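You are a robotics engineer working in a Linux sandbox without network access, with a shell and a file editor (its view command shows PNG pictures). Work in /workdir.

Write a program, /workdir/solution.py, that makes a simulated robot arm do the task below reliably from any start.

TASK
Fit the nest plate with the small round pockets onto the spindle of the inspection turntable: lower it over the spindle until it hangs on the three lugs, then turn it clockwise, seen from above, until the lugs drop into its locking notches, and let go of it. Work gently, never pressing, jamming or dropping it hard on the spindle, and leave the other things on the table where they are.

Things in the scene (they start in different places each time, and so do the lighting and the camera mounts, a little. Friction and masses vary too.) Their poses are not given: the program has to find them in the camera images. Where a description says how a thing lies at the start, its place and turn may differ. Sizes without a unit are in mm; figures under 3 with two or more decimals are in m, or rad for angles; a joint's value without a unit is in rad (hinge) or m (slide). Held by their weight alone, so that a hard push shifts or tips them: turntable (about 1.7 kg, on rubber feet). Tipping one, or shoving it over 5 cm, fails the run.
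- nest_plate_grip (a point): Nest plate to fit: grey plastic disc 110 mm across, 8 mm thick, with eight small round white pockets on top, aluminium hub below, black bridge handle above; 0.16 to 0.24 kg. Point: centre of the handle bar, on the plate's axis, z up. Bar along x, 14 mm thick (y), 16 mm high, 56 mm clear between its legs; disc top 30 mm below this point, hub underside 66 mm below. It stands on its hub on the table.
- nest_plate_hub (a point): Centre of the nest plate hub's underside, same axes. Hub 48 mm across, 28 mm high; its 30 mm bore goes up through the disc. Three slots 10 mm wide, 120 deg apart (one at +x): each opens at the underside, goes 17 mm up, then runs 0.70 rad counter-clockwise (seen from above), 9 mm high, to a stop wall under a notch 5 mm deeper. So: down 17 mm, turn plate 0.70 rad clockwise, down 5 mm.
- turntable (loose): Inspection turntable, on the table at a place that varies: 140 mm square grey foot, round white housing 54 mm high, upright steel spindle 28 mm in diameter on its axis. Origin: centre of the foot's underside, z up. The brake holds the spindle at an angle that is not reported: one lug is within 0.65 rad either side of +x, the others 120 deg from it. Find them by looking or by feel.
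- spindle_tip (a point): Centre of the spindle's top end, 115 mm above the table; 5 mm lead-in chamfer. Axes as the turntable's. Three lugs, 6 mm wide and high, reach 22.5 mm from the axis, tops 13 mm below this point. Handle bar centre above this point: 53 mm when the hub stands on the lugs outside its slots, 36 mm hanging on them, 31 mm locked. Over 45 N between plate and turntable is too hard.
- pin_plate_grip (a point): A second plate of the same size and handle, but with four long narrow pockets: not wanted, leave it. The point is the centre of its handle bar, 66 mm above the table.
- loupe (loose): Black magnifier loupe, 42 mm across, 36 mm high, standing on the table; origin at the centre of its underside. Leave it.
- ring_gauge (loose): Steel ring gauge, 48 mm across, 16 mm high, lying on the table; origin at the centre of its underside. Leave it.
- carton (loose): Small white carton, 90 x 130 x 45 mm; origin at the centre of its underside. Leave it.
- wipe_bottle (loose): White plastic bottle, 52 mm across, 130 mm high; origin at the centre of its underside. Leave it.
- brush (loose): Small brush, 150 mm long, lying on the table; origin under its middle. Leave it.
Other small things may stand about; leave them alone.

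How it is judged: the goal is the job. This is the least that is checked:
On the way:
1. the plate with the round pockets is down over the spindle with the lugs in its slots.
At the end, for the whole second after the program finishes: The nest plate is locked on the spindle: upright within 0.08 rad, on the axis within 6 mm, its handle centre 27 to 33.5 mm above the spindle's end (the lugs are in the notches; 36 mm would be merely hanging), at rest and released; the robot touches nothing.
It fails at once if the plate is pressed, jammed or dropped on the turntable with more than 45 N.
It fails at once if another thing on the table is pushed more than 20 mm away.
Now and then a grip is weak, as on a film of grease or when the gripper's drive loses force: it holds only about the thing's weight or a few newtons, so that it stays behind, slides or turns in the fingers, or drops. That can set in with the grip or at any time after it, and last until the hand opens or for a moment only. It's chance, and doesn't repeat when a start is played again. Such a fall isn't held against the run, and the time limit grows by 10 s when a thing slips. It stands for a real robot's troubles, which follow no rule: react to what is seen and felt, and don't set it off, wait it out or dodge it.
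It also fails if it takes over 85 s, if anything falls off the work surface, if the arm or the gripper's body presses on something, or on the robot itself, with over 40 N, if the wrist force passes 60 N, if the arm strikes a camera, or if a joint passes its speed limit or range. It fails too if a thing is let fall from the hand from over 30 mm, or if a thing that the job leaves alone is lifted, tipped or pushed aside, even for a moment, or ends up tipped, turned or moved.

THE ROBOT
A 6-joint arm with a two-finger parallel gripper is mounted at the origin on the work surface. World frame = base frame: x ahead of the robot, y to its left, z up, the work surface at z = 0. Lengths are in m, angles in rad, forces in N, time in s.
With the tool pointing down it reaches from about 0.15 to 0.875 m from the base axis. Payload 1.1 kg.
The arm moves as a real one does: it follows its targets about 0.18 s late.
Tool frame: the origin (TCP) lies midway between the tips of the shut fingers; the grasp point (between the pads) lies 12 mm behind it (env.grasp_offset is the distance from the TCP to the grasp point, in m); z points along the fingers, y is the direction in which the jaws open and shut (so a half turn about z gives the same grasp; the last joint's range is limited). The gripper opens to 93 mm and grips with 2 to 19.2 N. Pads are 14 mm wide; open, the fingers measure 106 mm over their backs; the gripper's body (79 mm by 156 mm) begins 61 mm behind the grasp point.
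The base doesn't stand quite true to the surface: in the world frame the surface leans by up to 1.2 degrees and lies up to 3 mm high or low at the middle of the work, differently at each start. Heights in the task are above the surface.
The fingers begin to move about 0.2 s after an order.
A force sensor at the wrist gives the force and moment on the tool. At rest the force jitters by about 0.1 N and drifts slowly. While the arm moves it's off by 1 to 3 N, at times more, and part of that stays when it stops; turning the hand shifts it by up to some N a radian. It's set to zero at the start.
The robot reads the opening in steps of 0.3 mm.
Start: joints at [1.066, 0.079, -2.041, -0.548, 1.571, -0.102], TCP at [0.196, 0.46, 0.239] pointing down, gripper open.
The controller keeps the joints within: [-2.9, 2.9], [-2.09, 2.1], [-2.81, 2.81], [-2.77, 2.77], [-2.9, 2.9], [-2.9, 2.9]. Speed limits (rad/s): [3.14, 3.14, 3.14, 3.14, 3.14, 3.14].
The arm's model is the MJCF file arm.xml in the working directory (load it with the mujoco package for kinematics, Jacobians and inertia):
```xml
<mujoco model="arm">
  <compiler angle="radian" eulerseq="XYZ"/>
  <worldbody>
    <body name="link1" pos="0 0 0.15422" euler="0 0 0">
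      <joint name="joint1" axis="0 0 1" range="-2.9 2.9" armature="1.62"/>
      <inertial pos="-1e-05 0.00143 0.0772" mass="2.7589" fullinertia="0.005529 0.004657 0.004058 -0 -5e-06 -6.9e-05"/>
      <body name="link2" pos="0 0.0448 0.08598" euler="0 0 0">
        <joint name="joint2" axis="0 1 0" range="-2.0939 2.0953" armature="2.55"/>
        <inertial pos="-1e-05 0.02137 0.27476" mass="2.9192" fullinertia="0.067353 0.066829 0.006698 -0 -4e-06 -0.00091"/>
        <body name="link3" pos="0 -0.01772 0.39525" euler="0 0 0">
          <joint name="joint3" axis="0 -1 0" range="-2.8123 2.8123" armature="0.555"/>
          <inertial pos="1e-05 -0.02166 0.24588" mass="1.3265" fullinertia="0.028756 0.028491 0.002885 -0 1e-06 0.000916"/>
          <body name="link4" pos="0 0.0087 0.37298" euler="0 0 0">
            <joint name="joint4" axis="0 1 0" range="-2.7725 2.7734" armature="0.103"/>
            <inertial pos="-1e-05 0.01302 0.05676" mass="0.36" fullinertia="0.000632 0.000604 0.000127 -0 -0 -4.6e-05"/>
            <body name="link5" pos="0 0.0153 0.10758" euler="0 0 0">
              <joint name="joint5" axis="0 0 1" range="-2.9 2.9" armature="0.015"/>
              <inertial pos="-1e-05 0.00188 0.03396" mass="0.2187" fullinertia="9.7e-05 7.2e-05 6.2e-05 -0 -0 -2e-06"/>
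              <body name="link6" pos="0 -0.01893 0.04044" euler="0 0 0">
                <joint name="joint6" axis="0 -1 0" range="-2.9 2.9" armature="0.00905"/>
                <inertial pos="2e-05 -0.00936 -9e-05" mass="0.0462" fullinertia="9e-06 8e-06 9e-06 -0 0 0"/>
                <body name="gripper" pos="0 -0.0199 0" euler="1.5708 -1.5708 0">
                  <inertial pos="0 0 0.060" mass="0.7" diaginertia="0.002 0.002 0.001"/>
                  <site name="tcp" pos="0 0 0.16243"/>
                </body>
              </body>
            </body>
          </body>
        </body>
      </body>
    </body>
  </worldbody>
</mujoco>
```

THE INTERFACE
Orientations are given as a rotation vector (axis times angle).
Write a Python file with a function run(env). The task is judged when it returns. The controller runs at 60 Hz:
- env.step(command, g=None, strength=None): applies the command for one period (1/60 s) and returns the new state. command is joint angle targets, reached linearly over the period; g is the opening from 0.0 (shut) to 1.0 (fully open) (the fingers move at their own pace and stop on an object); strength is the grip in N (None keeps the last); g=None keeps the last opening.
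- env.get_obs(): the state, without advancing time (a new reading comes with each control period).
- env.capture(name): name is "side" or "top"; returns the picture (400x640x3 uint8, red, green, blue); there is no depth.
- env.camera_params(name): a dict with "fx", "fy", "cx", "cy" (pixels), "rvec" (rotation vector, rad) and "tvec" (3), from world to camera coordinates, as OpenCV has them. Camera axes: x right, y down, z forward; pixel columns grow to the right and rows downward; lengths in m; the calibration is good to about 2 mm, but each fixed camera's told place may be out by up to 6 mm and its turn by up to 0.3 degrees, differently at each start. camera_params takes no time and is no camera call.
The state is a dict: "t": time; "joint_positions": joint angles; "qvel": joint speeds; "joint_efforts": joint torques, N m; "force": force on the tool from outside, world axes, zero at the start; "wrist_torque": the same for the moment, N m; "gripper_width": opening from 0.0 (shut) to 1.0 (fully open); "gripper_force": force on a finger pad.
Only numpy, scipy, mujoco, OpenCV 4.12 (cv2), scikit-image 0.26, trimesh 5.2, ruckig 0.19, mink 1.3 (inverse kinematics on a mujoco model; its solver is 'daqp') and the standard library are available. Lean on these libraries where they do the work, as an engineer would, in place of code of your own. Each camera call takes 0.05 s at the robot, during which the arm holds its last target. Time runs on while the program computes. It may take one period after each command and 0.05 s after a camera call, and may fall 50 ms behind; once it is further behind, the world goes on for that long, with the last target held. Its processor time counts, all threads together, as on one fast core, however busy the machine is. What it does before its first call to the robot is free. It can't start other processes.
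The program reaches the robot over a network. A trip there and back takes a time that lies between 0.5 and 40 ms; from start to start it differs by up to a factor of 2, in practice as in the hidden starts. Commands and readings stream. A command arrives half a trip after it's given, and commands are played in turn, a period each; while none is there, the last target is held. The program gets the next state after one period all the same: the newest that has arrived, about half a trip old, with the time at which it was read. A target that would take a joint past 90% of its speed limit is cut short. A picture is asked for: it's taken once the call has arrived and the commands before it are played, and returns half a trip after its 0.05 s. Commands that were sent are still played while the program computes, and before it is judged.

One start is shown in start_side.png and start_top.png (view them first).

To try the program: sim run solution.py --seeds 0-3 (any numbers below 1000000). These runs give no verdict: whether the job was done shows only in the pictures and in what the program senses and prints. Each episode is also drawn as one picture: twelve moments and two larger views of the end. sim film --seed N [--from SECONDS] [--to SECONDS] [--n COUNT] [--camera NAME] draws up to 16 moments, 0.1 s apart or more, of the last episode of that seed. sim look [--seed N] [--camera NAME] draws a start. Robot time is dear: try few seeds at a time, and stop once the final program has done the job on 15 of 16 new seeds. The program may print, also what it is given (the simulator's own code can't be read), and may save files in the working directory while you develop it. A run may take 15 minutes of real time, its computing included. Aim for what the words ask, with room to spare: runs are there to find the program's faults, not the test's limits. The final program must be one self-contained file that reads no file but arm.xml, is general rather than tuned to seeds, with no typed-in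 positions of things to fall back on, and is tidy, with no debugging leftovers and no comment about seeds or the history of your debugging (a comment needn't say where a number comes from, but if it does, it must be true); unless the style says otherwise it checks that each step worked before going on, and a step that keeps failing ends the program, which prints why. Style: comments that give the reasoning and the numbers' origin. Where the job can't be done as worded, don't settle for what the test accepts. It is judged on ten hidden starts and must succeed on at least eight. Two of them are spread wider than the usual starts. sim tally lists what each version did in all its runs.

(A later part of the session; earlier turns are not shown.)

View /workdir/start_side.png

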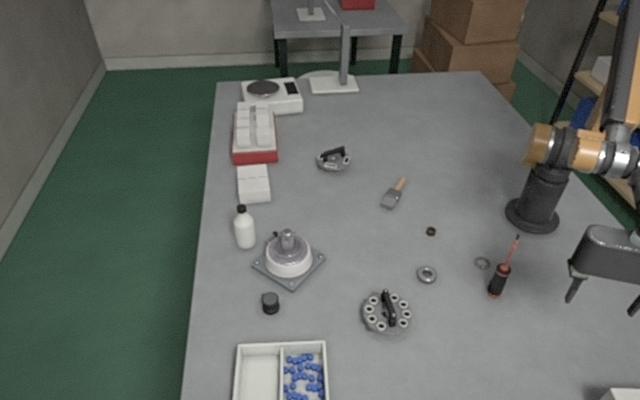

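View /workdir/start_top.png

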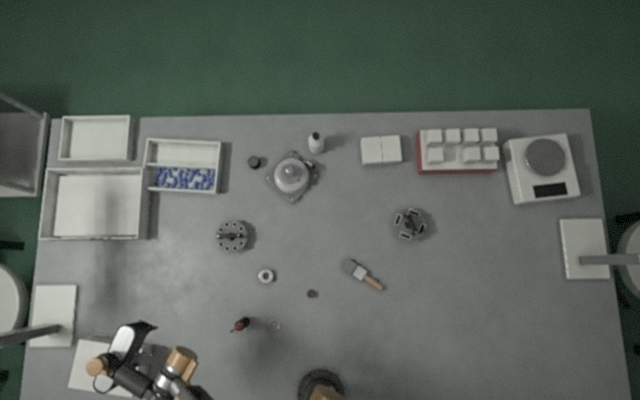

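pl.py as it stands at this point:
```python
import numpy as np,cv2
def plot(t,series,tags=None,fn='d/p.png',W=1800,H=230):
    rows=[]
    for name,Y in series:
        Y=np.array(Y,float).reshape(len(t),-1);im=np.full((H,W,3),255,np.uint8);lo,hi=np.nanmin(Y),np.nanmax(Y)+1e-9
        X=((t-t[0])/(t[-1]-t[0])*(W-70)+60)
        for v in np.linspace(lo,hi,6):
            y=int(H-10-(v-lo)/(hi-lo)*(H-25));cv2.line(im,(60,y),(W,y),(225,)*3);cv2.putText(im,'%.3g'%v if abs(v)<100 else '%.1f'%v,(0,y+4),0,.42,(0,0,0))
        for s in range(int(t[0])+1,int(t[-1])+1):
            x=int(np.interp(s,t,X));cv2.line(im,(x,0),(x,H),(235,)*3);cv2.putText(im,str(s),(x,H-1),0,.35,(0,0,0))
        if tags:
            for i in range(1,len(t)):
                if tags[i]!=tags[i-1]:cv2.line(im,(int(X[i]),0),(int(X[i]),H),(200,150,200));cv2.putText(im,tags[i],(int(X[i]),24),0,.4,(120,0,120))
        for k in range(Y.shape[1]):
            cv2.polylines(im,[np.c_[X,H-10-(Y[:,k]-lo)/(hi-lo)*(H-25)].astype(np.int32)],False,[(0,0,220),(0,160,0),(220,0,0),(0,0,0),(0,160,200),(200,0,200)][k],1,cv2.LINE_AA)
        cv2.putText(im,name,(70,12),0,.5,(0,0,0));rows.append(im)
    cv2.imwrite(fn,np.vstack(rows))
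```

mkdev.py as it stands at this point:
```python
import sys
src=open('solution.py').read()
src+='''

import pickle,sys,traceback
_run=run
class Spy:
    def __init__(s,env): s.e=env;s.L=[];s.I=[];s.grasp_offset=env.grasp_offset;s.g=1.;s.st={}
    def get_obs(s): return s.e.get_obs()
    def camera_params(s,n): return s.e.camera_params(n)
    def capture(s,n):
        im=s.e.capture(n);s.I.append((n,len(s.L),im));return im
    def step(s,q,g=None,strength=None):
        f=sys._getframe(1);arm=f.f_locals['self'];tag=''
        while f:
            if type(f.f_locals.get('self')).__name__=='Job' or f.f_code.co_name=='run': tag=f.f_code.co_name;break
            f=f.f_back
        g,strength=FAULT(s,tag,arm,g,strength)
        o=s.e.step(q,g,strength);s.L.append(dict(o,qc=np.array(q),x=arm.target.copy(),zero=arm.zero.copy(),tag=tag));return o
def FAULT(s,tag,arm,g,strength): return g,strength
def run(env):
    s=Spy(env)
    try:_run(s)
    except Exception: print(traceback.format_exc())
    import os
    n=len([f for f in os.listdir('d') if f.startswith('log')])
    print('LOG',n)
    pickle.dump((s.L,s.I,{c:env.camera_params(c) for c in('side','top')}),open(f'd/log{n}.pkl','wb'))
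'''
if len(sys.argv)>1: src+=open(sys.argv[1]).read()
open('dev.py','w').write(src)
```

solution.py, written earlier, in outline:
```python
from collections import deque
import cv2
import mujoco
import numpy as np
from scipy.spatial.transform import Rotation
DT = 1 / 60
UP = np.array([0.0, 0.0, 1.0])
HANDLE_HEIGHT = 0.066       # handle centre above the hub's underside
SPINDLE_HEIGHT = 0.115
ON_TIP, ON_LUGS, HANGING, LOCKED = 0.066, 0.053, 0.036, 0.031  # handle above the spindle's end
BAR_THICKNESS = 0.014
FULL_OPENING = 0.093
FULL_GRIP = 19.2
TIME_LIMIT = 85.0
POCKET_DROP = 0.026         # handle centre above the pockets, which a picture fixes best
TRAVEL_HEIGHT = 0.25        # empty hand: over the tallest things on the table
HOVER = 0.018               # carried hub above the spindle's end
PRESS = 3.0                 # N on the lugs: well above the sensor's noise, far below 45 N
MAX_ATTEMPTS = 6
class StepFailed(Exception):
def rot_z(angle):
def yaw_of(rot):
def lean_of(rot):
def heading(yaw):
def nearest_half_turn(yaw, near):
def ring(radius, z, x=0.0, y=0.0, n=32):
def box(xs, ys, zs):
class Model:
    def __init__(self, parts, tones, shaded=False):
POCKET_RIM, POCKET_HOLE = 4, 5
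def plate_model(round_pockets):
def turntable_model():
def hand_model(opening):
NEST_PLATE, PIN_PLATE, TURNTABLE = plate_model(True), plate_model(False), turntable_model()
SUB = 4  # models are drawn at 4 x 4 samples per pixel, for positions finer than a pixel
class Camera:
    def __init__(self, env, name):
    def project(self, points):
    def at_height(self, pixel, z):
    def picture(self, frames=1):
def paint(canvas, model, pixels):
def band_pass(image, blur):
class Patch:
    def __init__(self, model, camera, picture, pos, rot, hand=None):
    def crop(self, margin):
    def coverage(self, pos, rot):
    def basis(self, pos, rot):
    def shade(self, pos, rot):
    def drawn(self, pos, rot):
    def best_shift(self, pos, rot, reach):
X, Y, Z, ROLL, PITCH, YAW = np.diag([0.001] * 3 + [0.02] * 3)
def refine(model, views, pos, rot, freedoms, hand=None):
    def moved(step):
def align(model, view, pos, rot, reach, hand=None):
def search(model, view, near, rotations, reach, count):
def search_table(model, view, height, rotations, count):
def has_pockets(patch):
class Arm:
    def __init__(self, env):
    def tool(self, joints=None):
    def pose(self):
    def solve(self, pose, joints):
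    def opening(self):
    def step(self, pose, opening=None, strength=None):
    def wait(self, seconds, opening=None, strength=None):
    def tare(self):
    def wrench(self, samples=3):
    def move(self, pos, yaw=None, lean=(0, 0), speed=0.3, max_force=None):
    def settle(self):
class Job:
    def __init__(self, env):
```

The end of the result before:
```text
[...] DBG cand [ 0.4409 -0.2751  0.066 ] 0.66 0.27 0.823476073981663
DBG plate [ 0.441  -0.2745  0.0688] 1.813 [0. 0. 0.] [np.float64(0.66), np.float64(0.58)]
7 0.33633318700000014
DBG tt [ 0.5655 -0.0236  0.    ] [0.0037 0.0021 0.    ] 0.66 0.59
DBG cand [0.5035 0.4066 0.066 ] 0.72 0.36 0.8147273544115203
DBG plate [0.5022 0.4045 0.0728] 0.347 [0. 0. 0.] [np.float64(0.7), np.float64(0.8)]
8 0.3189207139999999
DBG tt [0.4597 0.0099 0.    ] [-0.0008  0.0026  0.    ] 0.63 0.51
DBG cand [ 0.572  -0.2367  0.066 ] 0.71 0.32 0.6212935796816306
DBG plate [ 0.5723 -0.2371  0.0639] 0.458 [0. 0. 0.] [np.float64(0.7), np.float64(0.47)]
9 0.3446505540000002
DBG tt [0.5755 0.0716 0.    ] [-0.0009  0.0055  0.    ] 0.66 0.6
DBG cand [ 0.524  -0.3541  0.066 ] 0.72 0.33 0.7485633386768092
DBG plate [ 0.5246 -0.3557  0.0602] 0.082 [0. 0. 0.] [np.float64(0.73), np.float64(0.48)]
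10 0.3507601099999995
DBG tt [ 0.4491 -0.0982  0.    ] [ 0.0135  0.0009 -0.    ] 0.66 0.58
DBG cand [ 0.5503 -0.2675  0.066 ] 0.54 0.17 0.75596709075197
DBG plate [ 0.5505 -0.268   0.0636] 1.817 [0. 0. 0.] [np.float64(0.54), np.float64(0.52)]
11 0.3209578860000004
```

```bash
cd /workdir; cat > p3.py <<'E'
import pickle,sys,mujoco;from pl import *
import solution as S
L,I,P=pickle.load(open(f'd/log{sys.argv[1]}.pkl','rb'))
if len(sys.argv)>2: L=[l for l in L if float(sys.argv[2])<=l['t']<=float(sys.argv[3])]
else:
    i=[l['tag'] for l in L].index('lower');L=L[i-30:];j=max(k for k,l in enumerate(L) if l['tag']=='lower');L=L[:j+50]
class E:
    grasp_offset=.0115
    def get_obs(s):return L[0]
a=S.Arm(E());X=[]
for l in L: a.state=l;a.target=l['x'];X.append(a.pose())
X=np.array(X);g=lambda k:np.array([l[k] for l in L]);x=g('x');z=g('zero')
plot(g('t'),[('z',np.c_[x[:,2],X[:,2]]*1e3),('err mm',np.clip((X-x)[:,:3]*1e3,-4,4)),('xy',(X[:,:2]-X[0,:2])*1e3),('F',g('force')-z[:,:3]),('Tz',g('wrist_torque')[:,2]-z[:,5]),('yaw',np.c_[x[:,3],X[:,3]]),('w',np.clip(np.c_[g('gripper_width')*93,g('gripper_force')],0,25))],[t[:6] for t in g('tag')])
E
python mkdev.py; sim run dev.py --seeds 1; python p3.py 0
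```

View /workdir/d/p.png

```text
seed 1: ran (24.14 s, 0.3 s of it while the program computed)
  peaks (forces smoothed over 0.04 s; joint_speed as a share of its limit): {'wrist_N': 5.8, 'joint_speed': 0.74}
  printed:
    DBG tt [0.5116 0.1011 0.    ] [ 0.004  -0.0094  0.    ] 0.67 0.69
    DBG cand [0.4119 0.3971 0.066 ] 0.71 0.31 0.6310257944644065
    DBG plate [0.4122 0.3961 0.0687] 0.688 [0. 0. 0.] [np.float64(0.7), np.float64(0.71)]
    DBG held [-4.6  4.9] pitch 0.033 score 0.62 0.9247513703065074
    DBG held [-5.4  6.4] pitch 0.036 score 0.68 1.0068691586607887
    DBG held [-1.5  3.8] pitch 0.009 score 0.62 0.9890213161405182
    DBG cal [-3.3  2.1 -7. ] misfit 0.0
    DBG held [-0.1  0.2] pitch 0.027 score 0.56 0.7558604178697826
    DBG level 54.6 yaw 1.287 [ 1.1  1.  54.6] t 14.0
    DBG level 36.1 yaw 0.969 [ 1.6  0.7 36.1] t 17.7
    DBG level 31.0 yaw 0.282 [ 1.6  0.5 31. ] t 21.1
    DBG on spindle [ 1.8 -0.5 30.3] 0.53
    LOG 0
seed 1 drawn, picture: /workdir/pics/film_14_1.png
1 run
```

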